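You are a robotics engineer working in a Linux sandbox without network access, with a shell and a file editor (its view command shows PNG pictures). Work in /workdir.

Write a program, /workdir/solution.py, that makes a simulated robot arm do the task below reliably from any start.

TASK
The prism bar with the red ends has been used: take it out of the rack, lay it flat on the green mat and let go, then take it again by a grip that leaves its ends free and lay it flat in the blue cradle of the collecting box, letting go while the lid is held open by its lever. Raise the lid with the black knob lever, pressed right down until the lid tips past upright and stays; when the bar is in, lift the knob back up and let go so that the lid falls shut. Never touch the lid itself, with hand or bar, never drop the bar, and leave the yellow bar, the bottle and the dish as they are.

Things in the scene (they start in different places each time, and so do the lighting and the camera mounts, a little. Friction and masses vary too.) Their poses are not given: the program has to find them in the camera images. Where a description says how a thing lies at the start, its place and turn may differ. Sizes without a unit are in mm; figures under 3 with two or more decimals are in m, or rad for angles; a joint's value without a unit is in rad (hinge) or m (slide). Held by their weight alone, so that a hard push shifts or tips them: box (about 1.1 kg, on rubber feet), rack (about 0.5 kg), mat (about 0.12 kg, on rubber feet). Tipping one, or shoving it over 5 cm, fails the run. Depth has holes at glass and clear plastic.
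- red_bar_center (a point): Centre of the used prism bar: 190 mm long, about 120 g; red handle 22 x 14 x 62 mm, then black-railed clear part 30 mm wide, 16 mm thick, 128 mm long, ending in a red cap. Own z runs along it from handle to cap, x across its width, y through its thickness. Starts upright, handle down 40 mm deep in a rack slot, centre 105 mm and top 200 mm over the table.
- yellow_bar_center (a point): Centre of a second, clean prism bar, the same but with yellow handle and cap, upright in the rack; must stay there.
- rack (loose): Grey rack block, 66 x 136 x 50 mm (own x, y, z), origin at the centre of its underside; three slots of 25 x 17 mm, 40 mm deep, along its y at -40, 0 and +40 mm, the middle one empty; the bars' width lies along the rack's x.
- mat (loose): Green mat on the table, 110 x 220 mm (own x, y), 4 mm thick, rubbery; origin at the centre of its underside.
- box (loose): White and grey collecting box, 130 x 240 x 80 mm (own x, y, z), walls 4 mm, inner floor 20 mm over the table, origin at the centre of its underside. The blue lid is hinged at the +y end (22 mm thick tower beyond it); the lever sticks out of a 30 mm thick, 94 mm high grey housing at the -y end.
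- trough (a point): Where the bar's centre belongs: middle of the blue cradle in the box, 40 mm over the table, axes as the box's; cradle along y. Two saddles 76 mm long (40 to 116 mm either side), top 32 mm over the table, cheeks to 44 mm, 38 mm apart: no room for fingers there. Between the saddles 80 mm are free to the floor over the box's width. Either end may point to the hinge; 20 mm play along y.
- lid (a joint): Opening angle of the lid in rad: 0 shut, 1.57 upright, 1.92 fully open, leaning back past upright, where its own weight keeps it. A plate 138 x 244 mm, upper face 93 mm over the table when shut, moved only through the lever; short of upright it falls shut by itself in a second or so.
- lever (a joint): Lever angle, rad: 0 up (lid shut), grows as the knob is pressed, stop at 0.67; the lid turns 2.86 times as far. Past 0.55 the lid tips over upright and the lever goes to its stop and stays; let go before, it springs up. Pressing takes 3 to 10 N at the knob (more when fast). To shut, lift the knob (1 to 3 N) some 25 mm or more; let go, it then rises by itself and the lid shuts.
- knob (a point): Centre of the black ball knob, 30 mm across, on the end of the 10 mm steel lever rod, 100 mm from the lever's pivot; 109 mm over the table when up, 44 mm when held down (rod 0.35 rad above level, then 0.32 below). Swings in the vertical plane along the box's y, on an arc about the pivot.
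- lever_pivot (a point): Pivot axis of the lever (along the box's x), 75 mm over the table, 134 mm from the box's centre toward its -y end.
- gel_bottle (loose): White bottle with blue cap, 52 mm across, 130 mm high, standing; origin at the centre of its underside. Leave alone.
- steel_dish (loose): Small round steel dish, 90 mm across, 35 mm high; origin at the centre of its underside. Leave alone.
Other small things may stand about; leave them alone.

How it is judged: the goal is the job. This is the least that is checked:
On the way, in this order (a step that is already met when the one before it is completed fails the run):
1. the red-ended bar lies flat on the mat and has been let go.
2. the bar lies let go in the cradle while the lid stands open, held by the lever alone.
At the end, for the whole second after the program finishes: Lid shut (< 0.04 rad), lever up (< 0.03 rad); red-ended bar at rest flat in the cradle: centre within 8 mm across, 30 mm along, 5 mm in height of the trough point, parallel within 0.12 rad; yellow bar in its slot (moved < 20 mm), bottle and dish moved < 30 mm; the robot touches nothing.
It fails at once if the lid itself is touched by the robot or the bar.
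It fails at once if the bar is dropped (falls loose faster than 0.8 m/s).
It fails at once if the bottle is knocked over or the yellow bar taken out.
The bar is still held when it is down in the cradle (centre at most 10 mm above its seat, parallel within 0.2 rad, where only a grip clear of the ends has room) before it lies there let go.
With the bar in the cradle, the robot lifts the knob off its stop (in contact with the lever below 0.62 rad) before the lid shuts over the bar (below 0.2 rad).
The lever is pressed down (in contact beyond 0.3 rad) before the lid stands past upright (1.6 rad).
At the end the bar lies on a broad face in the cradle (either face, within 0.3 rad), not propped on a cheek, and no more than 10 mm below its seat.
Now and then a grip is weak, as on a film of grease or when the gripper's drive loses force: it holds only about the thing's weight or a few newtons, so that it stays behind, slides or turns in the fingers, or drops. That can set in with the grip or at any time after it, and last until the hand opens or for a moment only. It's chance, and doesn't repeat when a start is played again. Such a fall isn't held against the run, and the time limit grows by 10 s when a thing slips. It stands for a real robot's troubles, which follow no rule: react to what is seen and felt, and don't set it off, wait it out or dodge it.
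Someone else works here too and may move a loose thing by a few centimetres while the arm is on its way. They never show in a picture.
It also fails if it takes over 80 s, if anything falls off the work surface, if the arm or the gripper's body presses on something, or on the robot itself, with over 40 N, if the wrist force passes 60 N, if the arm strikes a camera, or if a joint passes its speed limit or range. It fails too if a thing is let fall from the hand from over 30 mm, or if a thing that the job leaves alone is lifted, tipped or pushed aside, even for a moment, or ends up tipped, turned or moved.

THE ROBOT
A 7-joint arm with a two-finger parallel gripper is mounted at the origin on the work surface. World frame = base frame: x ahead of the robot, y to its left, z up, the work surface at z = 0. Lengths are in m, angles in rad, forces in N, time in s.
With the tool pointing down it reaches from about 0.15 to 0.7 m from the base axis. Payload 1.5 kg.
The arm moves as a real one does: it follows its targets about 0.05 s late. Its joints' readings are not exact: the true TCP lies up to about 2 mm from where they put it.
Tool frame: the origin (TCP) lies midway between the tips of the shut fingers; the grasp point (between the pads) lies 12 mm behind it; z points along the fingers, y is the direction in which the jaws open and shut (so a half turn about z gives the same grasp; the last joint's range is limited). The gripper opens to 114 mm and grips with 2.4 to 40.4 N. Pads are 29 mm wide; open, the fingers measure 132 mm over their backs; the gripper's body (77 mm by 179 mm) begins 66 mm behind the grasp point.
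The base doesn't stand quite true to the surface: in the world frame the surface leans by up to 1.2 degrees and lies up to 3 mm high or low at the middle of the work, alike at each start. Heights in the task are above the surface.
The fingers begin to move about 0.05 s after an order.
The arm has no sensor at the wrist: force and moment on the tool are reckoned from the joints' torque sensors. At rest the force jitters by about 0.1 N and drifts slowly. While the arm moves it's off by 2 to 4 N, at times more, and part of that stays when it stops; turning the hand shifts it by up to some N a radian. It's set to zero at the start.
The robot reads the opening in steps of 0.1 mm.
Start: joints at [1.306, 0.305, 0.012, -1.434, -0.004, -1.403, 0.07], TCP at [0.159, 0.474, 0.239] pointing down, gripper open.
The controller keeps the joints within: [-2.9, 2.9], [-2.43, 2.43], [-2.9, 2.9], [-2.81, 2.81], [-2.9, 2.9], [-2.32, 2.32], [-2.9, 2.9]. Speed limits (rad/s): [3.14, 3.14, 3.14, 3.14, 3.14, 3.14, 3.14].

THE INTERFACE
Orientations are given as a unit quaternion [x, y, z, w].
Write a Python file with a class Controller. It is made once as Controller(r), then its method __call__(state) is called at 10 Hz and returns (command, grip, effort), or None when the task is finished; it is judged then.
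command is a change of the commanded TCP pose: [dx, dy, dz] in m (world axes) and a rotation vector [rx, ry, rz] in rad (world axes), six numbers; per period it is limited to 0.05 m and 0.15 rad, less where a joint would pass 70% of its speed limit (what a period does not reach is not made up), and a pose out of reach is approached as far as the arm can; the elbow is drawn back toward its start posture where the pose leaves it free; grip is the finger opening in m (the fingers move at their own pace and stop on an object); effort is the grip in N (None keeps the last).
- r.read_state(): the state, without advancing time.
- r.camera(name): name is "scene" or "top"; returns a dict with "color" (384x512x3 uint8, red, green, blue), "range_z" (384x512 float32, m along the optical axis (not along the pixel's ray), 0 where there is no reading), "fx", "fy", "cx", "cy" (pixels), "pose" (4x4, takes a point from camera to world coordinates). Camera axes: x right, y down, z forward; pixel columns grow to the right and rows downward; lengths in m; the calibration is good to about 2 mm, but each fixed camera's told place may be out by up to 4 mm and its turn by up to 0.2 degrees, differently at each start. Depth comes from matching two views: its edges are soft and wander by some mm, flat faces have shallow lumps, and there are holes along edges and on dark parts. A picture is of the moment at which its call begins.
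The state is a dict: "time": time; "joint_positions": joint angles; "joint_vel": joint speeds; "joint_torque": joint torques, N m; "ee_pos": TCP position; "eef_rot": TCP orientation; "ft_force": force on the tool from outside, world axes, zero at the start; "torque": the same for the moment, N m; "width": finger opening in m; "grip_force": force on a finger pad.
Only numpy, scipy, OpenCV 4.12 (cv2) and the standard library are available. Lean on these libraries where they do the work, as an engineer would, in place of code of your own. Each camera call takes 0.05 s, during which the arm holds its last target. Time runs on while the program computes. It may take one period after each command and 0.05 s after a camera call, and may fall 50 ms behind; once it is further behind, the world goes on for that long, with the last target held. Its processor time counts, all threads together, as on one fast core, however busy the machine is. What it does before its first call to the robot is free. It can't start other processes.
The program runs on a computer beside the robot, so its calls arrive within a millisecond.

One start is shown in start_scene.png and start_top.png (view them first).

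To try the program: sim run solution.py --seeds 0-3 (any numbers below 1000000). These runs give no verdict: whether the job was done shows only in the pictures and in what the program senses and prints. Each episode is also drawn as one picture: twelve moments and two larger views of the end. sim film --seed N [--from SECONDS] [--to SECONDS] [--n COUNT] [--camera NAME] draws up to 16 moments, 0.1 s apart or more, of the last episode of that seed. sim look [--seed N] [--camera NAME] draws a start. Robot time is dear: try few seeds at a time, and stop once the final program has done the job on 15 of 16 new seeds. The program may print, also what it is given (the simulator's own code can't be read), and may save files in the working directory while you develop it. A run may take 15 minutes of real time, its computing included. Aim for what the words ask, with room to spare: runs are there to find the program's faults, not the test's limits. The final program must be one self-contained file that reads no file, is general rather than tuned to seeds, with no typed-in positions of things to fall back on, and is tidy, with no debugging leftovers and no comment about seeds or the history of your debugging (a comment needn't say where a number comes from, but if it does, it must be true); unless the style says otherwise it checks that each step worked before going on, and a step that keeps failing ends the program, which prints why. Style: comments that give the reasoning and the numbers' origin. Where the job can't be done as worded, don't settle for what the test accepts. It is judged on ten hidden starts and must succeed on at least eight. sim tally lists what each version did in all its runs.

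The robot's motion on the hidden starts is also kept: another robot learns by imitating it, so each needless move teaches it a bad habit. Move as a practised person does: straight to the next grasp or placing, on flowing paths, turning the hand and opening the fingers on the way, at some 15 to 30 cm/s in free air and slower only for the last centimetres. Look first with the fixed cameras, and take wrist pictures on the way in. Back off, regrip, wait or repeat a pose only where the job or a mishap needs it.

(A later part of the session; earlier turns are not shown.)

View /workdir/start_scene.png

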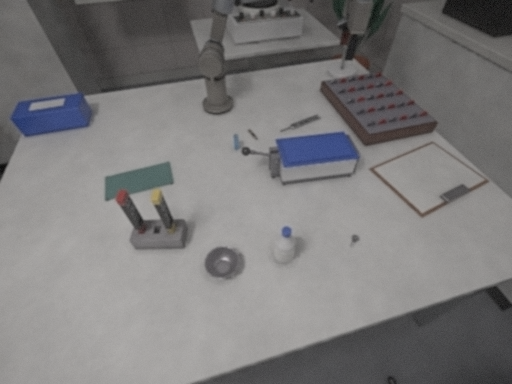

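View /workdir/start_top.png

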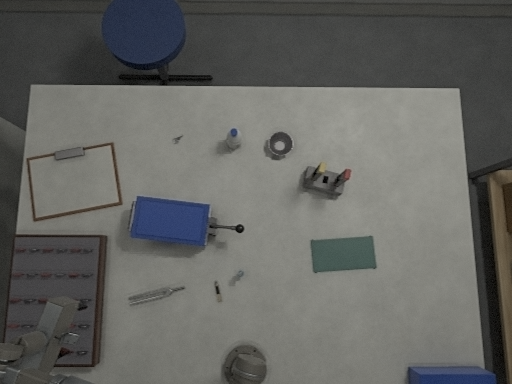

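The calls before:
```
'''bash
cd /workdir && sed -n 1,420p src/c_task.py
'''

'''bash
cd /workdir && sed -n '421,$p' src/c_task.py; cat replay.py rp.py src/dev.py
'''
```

```text

# ---------------------------------------------------------------- ways to do each step

class Grip:
    """How the bar sits in the hand: as it was taken, and how far it has slipped since.

    A slip is a slide along the bar, a slide through its thickness, and a swing about the
    jaws' axis.
    """

    def __init__(self, taken, on_edge):
        self.taken, self.on_edge = taken, on_edge
        self.slip = np.zeros(3)
        self.slipped = False
        # Set down tipped, a bar held on edge leaves the lower finger little room to open.
        self.opening = BAR_THICK + 0.009 if on_edge else OPEN
        # Where along the bar the pads pinch it: they overlap it by the finger tips' last 12 mm.
        self.along = (-0.008 * UP - taken.p) @ taken.R[:, 2]

    def bar(self, slip=None):
        """The bar's pose in the tool frame."""
        slide, sink, swing = self.slip if slip is None else slip
        pinch = self.taken.at(0, 0, self.along)
        R = turn(Y, swing) @ self.taken.R
        return Pose(pinch + R @ [0, sink, slide - self.along], R)

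    def long_end(self):
        return BAR_LENGTH / 2 + abs(self.along - self.slip[0])

    def suits_cradle(self):
        """Upright fingers, with 5 mm to spare in the 80 mm between the saddles."""
        return (not self.slipped and not self.on_edge and abs(self.taken.R[2, 2]) < 0.1
                and abs(self.along) < 0.040 - PAD_HALF - 0.005)

    def check(self, points, hand):
        """Update the slip from red points; returns whether either end is over 12 mm astray."""
        if len(points) < 30 or self.on_edge:
            return False
        points = (points - hand.p) @ hand.R
        points[:, 1] = 0.0      # the jaws keep the bar centred, whatever the cameras' error
        if np.mean(end_distances(points, self.bar()).min(0) < 0.007) > 0.8:
            return False

        def downhill(slip):
            # This tells a sunken cap from a risen handle when only one end shows.
            return hand.R[2] @ (self.bar(slip).p - self.taken.p) < 0.012

        starts = product(np.linspace(-0.09, 0.09, 10), [0], np.linspace(-1.8, 1.8, 19))
        slip = fit_bar(points, self.bar, [self.slip, *filter(downhill, starts)],
                       np.array([0.02, 0.002, 0.3]))
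        astray = max(distance(self.bar(slip).at(0, 0, z), self.bar().at(0, 0, z))
                     for z in (-BAR_LENGTH / 2, BAR_LENGTH / 2))
        explained = np.mean(end_distances(points, self.bar(slip)).min(0) < 0.007)
        if astray < 0.012 or explained < 0.6 or not downhill(slip):
            return False
        self.slip, self.slipped = slip, True
        return True


def grasp_options(bar, upright):
    """Grasps across the bar's width, from either broad face, leaning toward either end.

    A bar taken with the hand leaning by some angle from its face's normal is later laid
    flat with the hand that far from vertical.  An upright bar is best taken at its centre
    of mass, from the side away from the yellow bar; where the arm cannot reach round to
    that side, it is taken near the top, over the yellow bar.

    The fingers' deepest corner stops short of the bar's far face: barely for an upright
    bar, to hold against its weight's moment, and for a lying one by the 4 mm that the
    table's height may be out.
    """
    if upright:
        holds = [(0.000, BALANCE, 0.66), (0.001, BALANCE, 0.52), (0.001, BALANCE, 0.78),
                 (0.005, 0.062, 0.94), (0.012, 0.070, 0.94), (0.013, 0.072, 1.05),
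                 (0.015, 0.080, 0.94)]
        faces, openings, short = (1, -1), (OPEN + 0.006,), 0.001
    else:
        # Only the first two leave the ends free; after the others the bar goes to the mat again.
        holds = [(0.0, BALANCE, 0.0), (0.004, -0.015, 0.0)]
        holds += [(0.04 + 0.1 * abs(along - BALANCE) + 0.012 * abs(lean), along, lean)
                  for along in (BALANCE, 0.035, 0.065, -0.065) for lean in (0, -0.35, 0.35, -0.7, 0.7)]
        faces, openings, short = (1,), (OPEN, 0.044, 0.038), 0.004
    for face, opening in product(faces, openings):
        points = hand_points(opening)
        normal = face * bar.R[:, 1]
        for cost, along, lean in holds:
            pointing = -np.cos(lean) * normal - np.sin(lean) * bar.R[:, 2]
            stand_off = PAD_BACK * np.cos(lean) + PAD_HALF * abs(np.sin(lean)) + short - BAR_THICK / 2
            tcp = bar.at(0, face * stand_off, along) + PAD_BACK * pointing
            for grasp in hand_poses(tcp, pointing, bar.R[:, 0]):
                hover = grasp.moved(-(0.045 if upright else 0.032) * pointing)
                yield Option(cost + 0.7 * (openings[0] - opening),
                             [grasp, hover, grasp.moved(0.06 * UP)], points, opening)


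def mat_options(mat, grip):
    """Places on the mat with all of the bar on it, and room to take it again from above."""
    held = grip.bar([grip.slip[0], 0, 0])
    points = hand_points(grip.opening, held)
    # A bar picked up on its edge is set down tipped 40 degrees, past its balance at 28.
    rolls = np.radians([50, 130, -50, -130] if grip.on_edge else [0, 180])
    for x, y, yaw, way, roll in product((0, -0.012, 0.012, -0.025, 0.025), (0, -0.008, 0.008),
                                        (0, -0.15, 0.15, -0.3, 0.3), (-1, 1), rolls):
        if abs(x) + BAR_WIDTH / 2 + abs(np.sin(yaw)) * BAR_LENGTH / 2 > MAT_SIZE[0] / 2 - 0.006:
            continue
        flat = level_bar(mat.at(x, y, MAT_TOP + BAR_THICK / 2),
                         way * mat.R @ [-np.sin(yaw), np.cos(yaw), 0])
        rise = BAR_HALF[:2] @ np.abs([np.sin(roll), np.cos(roll)]) - BAR_THICK / 2
        put = Pose(flat.p + rise * UP, flat.R @ turn(UP, roll)) @ held.inv()
        if put.R[2, 2] < -0.45:
            again = max(hand_poses(flat.at(0, 0, BALANCE), -UP, flat.R[:, 0]),
                        key=lambda pose: pose.R[:, 1] @ put.R[:, 1])
            yield Option(0.15 * abs(x) + 0.3 * abs(y) + 0.012 * abs(yaw),
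                         [put, put.moved(0.03 * UP)], points, flat, again)


def knob_options(box, levers, opening):
    """The hand following the knob's arc: shut finger tips on the ball, or open ones round it."""
    points = hand_points(opening)
    for yaw, pitch, roll in product((0, -0.3, 0.3), (0, -0.2, 0.2, -0.35), (0, -0.2, 0.2)):
        R = box.R @ turn(UP, yaw) @ turn(X, pitch) @ turn(Y, roll)
        pointing = -R[:, 2]
        tcps = [box.at(*knob_in_box(lever)) for lever in levers]
        if opening:
            tcps = [tcp + PAD_BACK * pointing for tcp in tcps]
        else:
            # The ball turns with the lever and so rolls 10 mm along the tips.
            tcps = [tcp - KNOB_RADIUS * (pointing + (lever - LEVER_STOP / 2) * R[:, 1])
                    for tcp, lever in zip(tcps, levers)]
        for pose in hand_poses(tcps[0], pointing, R[:, 0]):
            yield Option(0.01 * abs(yaw) + 0.02 * (abs(pitch) + abs(roll)),
                         [Pose(tcp, pose.R) for tcp in tcps], points)


# ---------------------------------------------------------------- moving

class Arm:
    """Motions, as generators that yield once per control period."""

    def __init__(self, robot, table):
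        self.robot, self.table = robot, table
        self.state = robot.read_state()
        self.aim = self.last_aim = self.sent = self.hand
        self.speed, self.heading = 0.0, np.zeros(3)
        self.opening, self.effort = self.width, 20.0
        self.trim, self.trim_gain = np.zeros(6), 0.0
        self.carrying = False

    @property
    def hand(self):
        return self.table.inv() @ Pose(self.state["ee_pos"],
                                       Rotation.from_quat(self.state["eef_rot"]).as_matrix())

    @property
    def width(self):
        return self.state["width"]

    @property
    def force(self):
        return self.state["ft_force"]

    def sense(self, state):
        """Take in the state, and trim away the few mm that friction leaves the arm short."""
        self.state = state
        hand, aim, last = self.hand, self.aim, self.last_aim
        behind = np.r_[aim.p - hand.p, rotvec(aim.R @ hand.R.T)]
        step = np.r_[aim.p - last.p, rotvec(aim.R @ last.R.T)]
        self.trim += self.trim_gain * (behind - 0.4 * step)     # its lag is 0.4 of a period
        self.last_aim = aim

    def raise_table(self, height):
        """The table has been felt to lie this much higher than was thought."""
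        self.table = Pose(self.table.at(0, 0, height), self.table.R)
        self.aim, self.last_aim, self.sent = (
            pose.moved(-height * UP) for pose in (self.aim, self.last_aim, self.sent))

    def command(self):
        target = Pose(self.aim.p + self.trim[:3], turn(self.trim[3:], 1) @ self.aim.R)
        change = np.r_[self.table.R @ (target.p - self.sent.p),
                       self.table.R @ rotvec(target.R @ self.sent.R.T)]
        self.sent = target
        return change, self.opening, self.effort

    def step(self, pose, speed, gain):
        if distance(pose.p, self.aim.p) > 1e-5:
            self.heading = unit(pose.p - self.aim.p)
        self.aim, self.speed, self.trim_gain = pose, speed, gain
        yield
        if self.carrying and self.width < 0.008:
            self.carrying = False
            raise Mishap("the bar has left the fingers")

    def wait(self, periods, gain=0.0):
        for _ in range(periods):
            yield from self.step(self.aim, 0.0, gain)

    def follow(self, path, last_speed=0.0, free=True, limit=14.0, watch=None):
        """Follow a path, stopping at an unexpected force.

        `watch` is called every 0.6 s, and with True at the end; if it breaks the move off,
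        the rest of the path is returned.  There is no trimming in contact (not `free`),
        where it would only build up force.
        """
        ticks = schedule(path, self.speed, last_speed)
        first = self.force
        for count, (pose, speed) in enumerate(ticks, 1):
            yield from self.step(pose, speed, free * (0.25 if speed < 1.1 * SLOW else 0.05))
            if distance(self.force, first) > limit and self.force @ self.force > first @ first:
                self.speed = 0.0
                yield from self.step(self.aim.moved(-0.012 * self.heading), 0.0, 0.0)
                raise Mishap("the hand met something")
            left = len(ticks) - count
            if watch and (left == 0 or (count % 6 == 0 and left > 3)) and watch(left == 0):
                return through([pose for pose, _ in ticks[count - 1:]], FAST)
        return None

    def shift(self, step, speed, last_speed=0.0, **how):
        yield from self.follow(line(self.aim, self.aim.moved(step), speed), last_speed, **how)

    def touch_down(self, goal, care, beyond):
        """Lower to `goal`, gently for the last `care` and up to `beyond` past it, until 3 N is felt.

        Returns how far above the goal the hand stopped, and leaves it there unloaded.
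        """
        if self.aim.p[2] > goal.p[2] + care + 0.002:
            yield from self.follow(funnel(self.aim, goal.moved(care * UP), UP, SLOW), GENTLE)
        lifts = [self.force[2]]
        sideways_only = np.array([1, 1, 0, 0, 0, 0])
        while self.aim.p[2] > goal.p[2] - beyond:
            pose = Pose(np.array([*goal.p[:2], self.aim.p[2] - GENTLE * PERIOD]), goal.R)
            yield from self.step(pose, GENTLE, 0.25 * sideways_only)
            if self.force[2] > np.median(lifts) + 3.0:
                break
            lifts.append(self.force[2])
        height = self.hand.p[2]
        # Fingers that open while pressed on the mat would drag it along.
        yield from self.step(Pose(np.array([*goal.p[:2], height + 0.0015]), goal.R), 0.0, 0.0)
        return height - goal.p[2]

    def close(self, effort):
        """Shut the fingers until they stop; returns whether they hold something firmly."""
        self.opening, self.effort = 0.0, effort
        for count in range(12):
            before = self.width
            yield from self.wait(1, gain=0.25 * (self.width > BAR_WIDTH + 0.016))
            firm = self.state["grip_force"] > 0.6 * effort
            if count and abs(self.width - before) < (0.008 if firm else 0.0005):
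                break
        return firm and 0.011 < self.width < 0.037

    def release(self, opening):
        """Open, and wait until the fingers stand 4 mm off each side."""
        self.carrying, self.opening = False, opening
        clear = min(self.width + 0.008, opening - 0.001)
        for _ in range(8):
            yield from self.wait(1)
            if self.width > clear:
                return
        raise Failure("the fingers do not open")


# ---------------------------------------------------------------- the job

class Controller:
    TRIES = 6

    def __init__(self, r):
        self.grip = None
        self.laid_on_mat = self.rested_on_mat = self.cradle_measured = False
        try:
            self.world = World(r)
        except Failure as failure:
            print("Giving up:", failure)
            self.job = None
            return
        self.arm = Arm(r, self.world.table)
        self.job = self.do_job()

    def __call__(self, state):
        if self.job is None:
            return None
        self.arm.sense(state)
        try:
            next(self.job)
        except StopIteration:
            return None
        except Failure as failure:
            print("Giving up:", failure)
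            return None
        return self.arm.command()

    def do_job(self):
        yield from self.persist(self.open_lid, self.leave_knob)
        yield from self.persist(self.move_bar, self.recover_bar)
        yield from self.persist(self.shut_lid, self.back_off)
        print("Done: the bar is in the cradle and the lid is shut.")

    def persist(self, step, recover):
        """Do a step, recovering from its mishaps, until it works or has gone wrong too often."""
        for attempt in range(self.TRIES):
            try:
                if attempt:
                    yield from recover()
                return (yield from step())
            except Mishap as mishap:
                print(f"{self.arm.state['time']:.1f} s, {step.__name__}: {mishap}")
                self.arm.speed = 0.0
        raise Failure(f"{step.__name__} went wrong {self.TRIES} times")

    def outline(self):
        return hand_points(self.arm.width, self.grip.bar()) if self.grip else hand_points(
            max(self.arm.opening, OPEN))

    def travel(self, plan, watch, out=UP, last_speed=SLOW):
        """Go through free air to where `plan` says, planning anew whenever `watch` sees a change.

        `plan` returns the pose to reach, the way back from it, and the step's own plan,
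        which is handed on.
        """
        arm, world = self.arm, self.world
        rest = None
        for _ in range(self.TRIES):
            goal, back, chosen = plan()
            obstacles = world.obstacles() + ([] if self.grip else [world.bar_block()])
            path = route(arm.aim, out, goal, back, self.outline(), obstacles, rest)
            rest = yield from arm.follow(path, last_speed, watch=watch)
            if rest is None:
                return chosen
            out = arm.heading
            if len(rest.p) == 1:
                out, arm.speed = 0 * UP, 0.0
        raise Failure("things will not keep still")

    def back_off(self):
        yield from self.arm.shift(0.05 * UP, FAST)

    def stand_aside(self, spot, side):
        """Take the arm out of the cameras' way: high, drawn in and swung 0.6 rad from `spot`."""
        bearing = np.arctan2(spot[1], spot[0]) + 0.6 * side
        poses = hand_poses(np.array([0.33 * np.cos(bearing), 0.33 * np.sin(bearing), 0.26]), -UP,
                           np.array([np.cos(bearing), np.sin(bearing), 0]))
        goal = max(poses, key=lambda pose: pose.R[:, 1] @ self.arm.aim.R[:, 1])
        yield from self.travel(lambda: (goal, 0 * UP, None), None, last_speed=0.0)

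    def red_points(self, views, centre, radius=0.16):
        return red_points(views, centre, radius, self.arm.hand, self.arm.width)

    def bar_slipped(self, views):
        hand = self.arm.hand
        slipped = self.grip.check(self.red_points(views, hand.p, self.grip.long_end() + 0.07), hand)
        if slipped:
            slide, _, swing = self.grip.slip
            print(f"{self.arm.state['time']:.1f} s: the bar has slid {slide * 1000:.0f} mm "
                  f"and swung {swing:.2f} rad in the fingers")
        return slipped

    # ---- the lid

    def plan_knob(self, levers, opening):
        world = self.world
        obstacles = world.obstacles(lever=False) + [world.bar_block()]
        obstacles += [lid_block(world.box, lever) for lever in (0.0, 0.15, 0.3)]
        poses = choose(knob_options(world.box, levers, opening), obstacles, self.arm.aim,
                       "work the knob").poses
        return poses[0].moved((0.045 if opening else 0.03) * UP), UP, poses

    def open_lid(self):
        arm, world = self.arm, self.world

        def watch(_):
            if distance(arm.aim.p, world.box.at(*knob_in_box(0))) > 0.3:
                return False
            scene, = world.look("scene")
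            return world.track_shut_box(scene) | world.track_rack([scene])

        if world.lever == LEVER_STOP:
            return
        arm.opening = 0.0
        levers = np.r_[np.linspace(0, 0.58, 9), LEVER_STOP]
        poses = yield from self.travel(lambda: self.plan_knob(levers, 0.0), watch, out=0 * UP)
        yield from arm.follow(line(arm.aim, poses[0].moved(0.004 * UP), SLOW), 0.06, limit=20)
        yield from arm.follow(through([arm.aim] + poses[1:-1], 0.07), GENTLE, free=False, limit=25)
        # The lever's stop has a known height, and touch finds it better than the cameras do.
        above = yield from arm.touch_down(poses[-1], 0.009, 0.008)
        if abs(above) < 0.007:
            arm.raise_table(above)
        yield from self.leave_knob()
        if world.lever != LEVER_STOP:
            raise Mishap("the lid did not stay open")

    def leave_knob(self):
        world = self.world
        yield from self.arm.shift(0.035 * UP, FAST, 0.15, free=False)
        scene, = world.look("scene")
        if (lid_angle(scene, world.box) or 0.0) > 1.7:
            world.lever = LEVER_STOP
        world.track_rack([scene])

    def shut_lid(self):
        arm, world = self.arm, self.world
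        # 42 mm up the lid is well short of upright, and its weight does the rest.
        levers = np.linspace(LEVER_STOP, 0.25, 8)
        arm.opening = OPEN
        if distance(arm.aim.p, self.plan_knob(levers, OPEN)[0].p) > 0.005:
            yield from self.go_to_knob(levers)
        poses = self.plan_knob(levers, OPEN)[2]
        yield from arm.follow(funnel(arm.aim, poses[0], UP, SLOW), limit=8)
        if not (yield from arm.close(effort=15.0)):
            yield from arm.release(OPEN)
            yield from self.back_off()
            yield from self.stand_aside(poses[0].p, -1)
            world.track_knob(*world.look("scene"))
            raise Mishap("no firm grip on the knob")
        yield from arm.follow(through(poses, SLOW), free=False)
        yield from arm.release(OPEN)
        # The knob rises between the open fingers; the tips end 30 mm above it.
        clear = world.box.at(*knob_in_box(0))[2] + KNOB_RADIUS + 0.03
        yield from arm.shift((clear - arm.aim.p[2]) * UP, FAST)
        for _ in range(12):
            angle = lid_angle(*world.look("scene"), world.box)
```

```text
            if angle is not None and angle < 0.025:
                return
            yield from arm.wait(1)
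        if angle is None or angle < 1.7:
            raise Failure("the lid has not fallen right shut")
        raise Mishap("the lid is still open")

    def go_to_knob(self, levers):
        def watch(last):
            return not last and self.world.track_knob(*self.world.look("scene"))

        yield from self.travel(lambda: self.plan_knob(levers, OPEN), watch)

    # ---- the bar

    def move_bar(self):
        for _ in range(4):
            if self.grip is None:
                yield from self.take_bar()
            if self.rested_on_mat and self.grip.suits_cradle():
                return (yield from self.lay_in_cradle())
            yield from self.lay_on_mat()
        raise Failure("the bar cannot be taken by a grip that fits the cradle")

    def recover_bar(self):
        """A bar still in the fingers goes back to the mat for a new grip; a lost one is looked for."""
        arm, world = self.arm, self.world
        if arm.carrying:
            self.grip.slipped = True
            return
        last = world.bar.p if self.grip is None else arm.hand.p
        self.grip, arm.opening, world.upright = None, OPEN, False
        yield from self.back_off()
        for side in (-1, 1, None):
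            views = world.look("top", "scene")
            world.track_rack(views)
            world.track_mat(views[0])
            cap = world.cap(views, "red", world.rack.at(0, SLOT_SPAN / 2, 0))
            if cap is not None:
                return world.set_upright(cap)
            bar = search_loose_bar(views, self.red_points(views, last, 0.5), last)
            if bar is not None:
                return world.set_lying(bar)
            if side:
                yield from self.stand_aside(last, side)
        raise Failure("the red bar is not to be seen")

    def take_bar(self):
        arm, world = self.arm, self.world

        def plan():
            chosen = choose(grasp_options(world.bar, world.upright), world.obstacles(), arm.aim,
                            "grip the bar")
            grasp, hover, _ = chosen.poses
            arm.opening = chosen.detail
            return hover, -grasp.R[:, 2], grasp

        def watch(last):
            if world.upright:
                return world.track_rack(world.look("scene"))
            if not last:
                return False
            views = world.look("top", "scene")
            bar = fit_loose_bar(self.red_points(views, world.bar.p), world.bar)
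            if bar is None:
                raise Mishap("the bar is not where it was")
            was = world.bar
            world.set_lying(bar)
            return max(distance(was.at(0, 0, z), world.bar.at(0, 0, z)) for z in (-0.05, 0.05)) > 0.010

        grasp = yield from self.travel(plan, watch)
        if not world.upright:
            grasp = plan()[2]
        opening = arm.opening
        yield from arm.follow(funnel(arm.aim, grasp, grasp.R[:, 2], SLOW), limit=8)
        if not (yield from arm.close(effort=40.0)):
            yield from arm.release(opening)
            yield from arm.shift(-0.03 * grasp.R[:, 2], SLOW)
            raise Mishap("no firm grip on the bar")

        # The jaws have centred and squared the bar; its other freedoms are as they were seen.
        seen = arm.hand.inv() @ world.bar
        axis, across = unit(seen.R[:, 2] * [1, 0, 1]), Y * np.sign(seen.R[1, 0])
        taken = Pose(seen.p * [1, 0, 1], np.column_stack([across, np.cross(axis, across), axis]))
        on_edge = not world.upright and arm.width < (BAR_THICK + HANDLE_WIDTH) / 2
        if on_edge:
            taken = taken @ Pose(-Y * (BAR_WIDTH - BAR_THICK) / 2, turn(UP, np.pi / 2))
        self.grip, arm.carrying = Grip(taken, on_edge), True
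        if self.laid_on_mat and not on_edge and world.on_mat(world.bar):
            self.rested_on_mat = True
        self.laid_on_mat = False
        if world.upright:
            yield from self.lift_from_rack()
        else:
            yield from self.lift_lying_bar()

    def lift_from_rack(self):
        arm, world = self.arm, self.world
        world.upright = False
        yield from arm.shift((SLOT_DEPTH + 0.016) * UP, 0.12, SLOW, free=False)
        top, scene = world.look("top", "scene")
        world.track_mat(top)
        if self.bar_slipped([top, scene]):
            rise = (arm.hand @ self.grip.bar()).p[2] - BAR_IN_RACK
            if rise < SLOT_DEPTH:
                # Its handle never left the slot: seat it again before letting go.
                arm.speed = 0.0
                yield from arm.touch_down(arm.aim.moved(-max(rise, 0) * UP), 0.005, 0.006)
                yield from arm.release(OPEN)
                self.grip = None
                raise Mishap("the bar stayed behind in the rack")

    def lift_lying_bar(self):
        arm, world = self.arm, self.world
        top, = world.look("top")
        bar = arm.hand @ self.grip.bar()
        if not self.grip.on_edge and abs(bar.R[2, 2]) < 0.05:
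            world.calibrate(top, bar)
        self.cradle_measured = world.measure_cradle(top)
        in_box = (np.abs((world.box.inv() @ bar).p[:2]) < LID_SIZE / 2).all()
        yield from arm.shift((0.085 if in_box else 0.02) * UP, FAST, 0.12, free=False)

    def lay_on_mat(self):
        arm, world, grip = self.arm, self.world, self.grip

        def plan():
            chosen = choose(mat_options(world.mat, grip), world.obstacles(), arm.aim,
                            "lay the bar on the mat")
            # A loose bar may swing on, so it is kept high enough to hang straight down.
            return chosen.poses[0].moved((0.035 + loose * grip.long_end()) * UP), UP, chosen

        def watch(last):
            views = world.look("scene", "top") if last else world.look("scene")
            # A bar that merely sags is flattened by the mat.
            if self.bar_slipped(views) and not (last or loose) and abs(grip.slip[2]) > 0.2:
                raise Mishap("the bar swings in the fingers")
            return world.track_mat(views[-1])

        loose = abs(grip.slip[2]) > 0.2
        if loose:
            rise = grip.long_end() + LID_TOP + 0.015 - arm.aim.p[2]
            yield from arm.shift(max(rise, 0.005) * UP, FAST, SLOW)
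        chosen = yield from self.travel(plan, watch)
        if grip.slipped:
            chosen = plan()[2]
            yield from self.unfold(chosen.poses[0])
        put, flat = chosen.poses[0], chosen.detail
        above = yield from arm.touch_down(put, 0.008, 0.010)
        if above > 0.012:
            raise Mishap("the bar came down on something")
        yield from arm.release(grip.opening)
        self.grip, self.laid_on_mat = None, True
        world.set_lying(flat)
        if grip.on_edge:
            yield from arm.shift(-0.04 * put.R[:, 2], SLOW)

    def unfold(self, put):
        """Stand a swung bar's low end on the mat, ease the grip, and lay it down about that end."""
        arm, grip = self.arm, self.grip
        slide, _, swing = grip.slip
        if abs(swing) < 0.1:
            return
        end = min((-BAR_LENGTH / 2, BAR_LENGTH / 2), key=lambda z: (put @ grip.bar()).at(0, 0, z)[2])
        angles = np.linspace(swing, 0, 12)
        ends = [(put @ grip.bar([slide, 0, angle])).at(0, 0, end) for angle in angles]
        poses = [put.moved(ends[-1] - spot - UP * BAR_THICK / 2 * (1 - np.cos(angle)))
                 for spot, angle in zip(ends, angles)]
        if arm.aim.p[2] > poses[0].p[2] + 0.005:
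            yield from arm.follow(funnel(arm.aim, poses[0].moved(0.004 * UP), UP, 0.15), GENTLE)
        arm.effort = 8.0    # still holds its 1.2 N several times over, but lets it turn
        poses = [pose for pose in poses if put.p[2] + 0.008 < pose.p[2] < arm.aim.p[2]]
        if poses:
            yield from arm.follow(through([arm.aim] + poses, 0.12), GENTLE, free=False)

    def lay_in_cradle(self):
        arm, world, grip = self.arm, self.world, self.grip

        def plan():
            # Either end may point to the hinge.
            seats = [level_bar(world.box.at(0, 0, SEAT), way * world.box.R[:, 1]) for way in (1, -1)]
            puts = [Pose(seat.p, seat.R @ turn(UP, roll)) @ grip.bar().inv()
                    for seat in seats for roll in (0, np.pi)]
            put = min((put for put in puts if put.R[2, 2] < 0), key=lambda put: (
                100 * strain(stacked([put])) - put.R[:, 1] @ arm.aim.R[:, 1]))
            # At 75 mm over its seat the bar passes 13 mm above the lever's housing.
            return put.moved(0.075 * UP), UP, put

        def watch(_):
            scene, = world.look("scene")
            if self.bar_slipped([scene]):
                raise Mishap("the bar is loose in the fingers")
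            if world.track_knob(scene):
                self.cradle_measured = False
                return True
            return world.track_rack([scene])

        while True:
            if not self.cradle_measured:
                yield from self.stand_aside(world.box.p, -1)
                self.cradle_measured = world.measure_cradle(*world.look("top"))
                if not self.cradle_measured:
                    raise Failure("the cradle is not to be seen")
            put = yield from self.travel(plan, watch)
            if self.cradle_measured:
                break
        # On a cheek the bar stops 12 mm high; then feel for the gap on either side.
        for aside in (0.0, 0.004, -0.004, 0.008, -0.008):
            above = yield from arm.touch_down(put.moved(aside * world.box.R[:, 0]), 0.016, 0.005)
            if above < 0.006:
                break
            print(f"{arm.state['time']:.1f} s: the bar stopped {above * 1000:.0f} mm above its seat")
            yield from arm.shift(0.012 * UP, SLOW)
        else:
            yield from arm.shift(0.06 * UP, SLOW)
            raise Mishap("the bar will not go down into the cradle")
        world.set_lying(arm.hand @ grip.bar())
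        yield from arm.release(OPEN)
        self.grip = None
        yield from arm.shift(0.045 * UP, FAST, 0.2)
        yield from self.go_to_knob(np.linspace(LEVER_STOP, 0.25, 8))
        self.check_seated()

    def check_seated(self):
        """With the hand over the knob the whole cradle shows."""
        world = self.world
        views = world.look("top", "scene")
        seat = level_bar(world.box.at(0, 0, SEAT), world.bar.R[:, 2])
        bar = fit_loose_bar(self.red_points(views, seat.p), seat)
        if bar is None:
            raise Mishap("the bar is not in the cradle")
        local = world.box.inv() @ bar
        if ((np.abs(local.p - SEAT * UP) > [0.008, 0.025, 0.0048]).any()
                or np.hypot(local.R[0, 2], local.R[2, 2]) > 0.08):
            raise Mishap("the bar does not lie right in the cradle")
from rp import *
import solution as S
class Rb:
    def __init__(s,P): s.P=P; s.t=0; s.used=set()
    def read_state(s): return s.P[1][1]
    def camera(s,n):
        k=min((i for i,p in enumerate(s.P) if p[0]==n),key=lambda i:abs(s.P[i][1]['time']-s.t-.02)); return s.P[k][2]
oc=Grip.check
def check(s,points,hand):
    if len(points)>=15:
        p=(points-hand.p)@hand.R; p[:,1]=0; d=end_distances(p,s.bar())
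        sl=fit_bar(p,s.bar,[s.slip],np.array([0.02,0.002,0.3]))
        print('   chk %.1f n=%d ends=%s frac=%.2f fit=%s'%(rb.t,len(p),(d<.012).sum(1),np.mean(d.min(0)<.007),sl*[1e3,1e3,1]))
    else: print('   chk %.1f none'%rb.t)
    return oc(s,points,hand)
Grip.check=check
ol=S.fit_loose_bar
def fl(p,g):
    b=ol(p,g); print('   loose %.1f'%rb.t,None if b is None else ((g.inv()@b).p*1e3,(g.inv()@b).R[:2,2])); return b
S.fit_loose_bar=fl
ocal=World.calibrate
def cal(s,t,b):
    o=s.box.p.copy(); ocal(s,t,b); print('   calib',(s.box.p-o)*1e3)
World.calibrate=cal
ok=S.find_knob
def fk(v,n):
    k=ok(v,n); print('   knob %.1f'%rb.t,None if k is None else (k-n)*1e3); return k
S.find_knob=fk
for nm in sys.argv[1:]:
    print(nm); rb=Rb(pics(nm)); c=Controller(rb)
    for l in pickle.load(open('data/'+nm+'.pkl','rb'))['log']:
        rb.t=l[1]['time']
        if c(l[1]) is None: break
import pickle,glob,sys,cv2,numpy as np
from solution import *
np.set_printoptions(precision=3,suppress=True,linewidth=220)
def pics(nm): return [pickle.load(open(f,'rb')) for f in sorted(glob.glob('data/'+nm+'_*.pic'))]
def world(P):
    class Fk:
        def camera(s,n): return P[n=='scene'][2]
    return World(Fk())
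def sheet(P,t0,t1,out='a.png',f=2.5,cols=2):
    ims=[]
    for n,st,c in P:
        if t0<=st['time']<=t1:
            im=c['color'][100:300,120:420,::-1] if n=='top' else c['color'][100:300,90:390,::-1]
            im=cv2.resize(im,None,fx=f,fy=f,interpolation=cv2.INTER_CUBIC); cv2.putText(im,'%.1f'%st['time'],(5,20),0,.7,(0,255,255),2); ims.append(im)
    while len(ims)%cols: ims.append(ims[0]*0)
    cv2.imwrite(out,np.vstack([np.hstack(ims[i:i+cols]) for i in range(0,len(ims),cols)]))
if __name__=='__main__': sheet(pics(sys.argv[1]),float(sys.argv[2]),float(sys.argv[3]))

import pickle,time,os
_C=Controller
class Rec:
    def __init__(s,r): s.r=r; s.n=0; s.nm=None
    def read_state(s): return s.r.read_state()
    def camera(s,n):
        st=s.r.read_state(); c=s.r.camera(n)
        if s.nm is None:
            s.nm='/workdir/data/e_%.4f'%c['pose'][0,3]; print(s.nm); s.pics=[]
        s.pics.append((n,st,c)); return c
def where(g):
    o=[]
    while g is not None: o.append(g.gi_code.co_name); g=g.gi_yieldfrom
    return '/'.join(o[3:-1])
_rt=Arm.raise_table
def _r(s,h): print("table %+.1f"%(h*1e3)); _rt(s,h)
Arm.raise_table=_r
_td=Arm.touch_down
def _t(s,*a):
    h=yield from _td(s,*a); print("touch %+.1f"%(h*1e3)); return h
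Arm.touch_down=_t
class Controller(_C):
    def __init__(s,r):
        s.rec=Rec(r); s.log=[]; s.t0={}; super().__init__(s.rec)
    def tamper(s,tag,st,out): return out
    def __call__(s,st):
        tag=where(s.job); a=s.arm; aim=a.aim; t=time.process_time()
        try: out=super().__call__(st)
        except Exception:
            import traceback; print(traceback.format_exc()); out=None
        s.log.append((tag+' %.0fms'%((time.process_time()-t)*1e3),st,tuple(aim),tuple(a.hand),a.trim.copy()))
        if out is None:
            for f in os.listdir('/workdir/data'):
                if ('/workdir/data/'+f).startswith(s.rec.nm+'_'): os.remove('/workdir/data/'+f)
            pickle.dump(dict(log=s.log),open(s.rec.nm+'.pkl','wb'))
            for i,p in enumerate(s.rec.pics): pickle.dump(p,open(s.rec.nm+'_%03d.pic'%i,'wb'))
            return None
        return s.tamper(tag,st,out)
```

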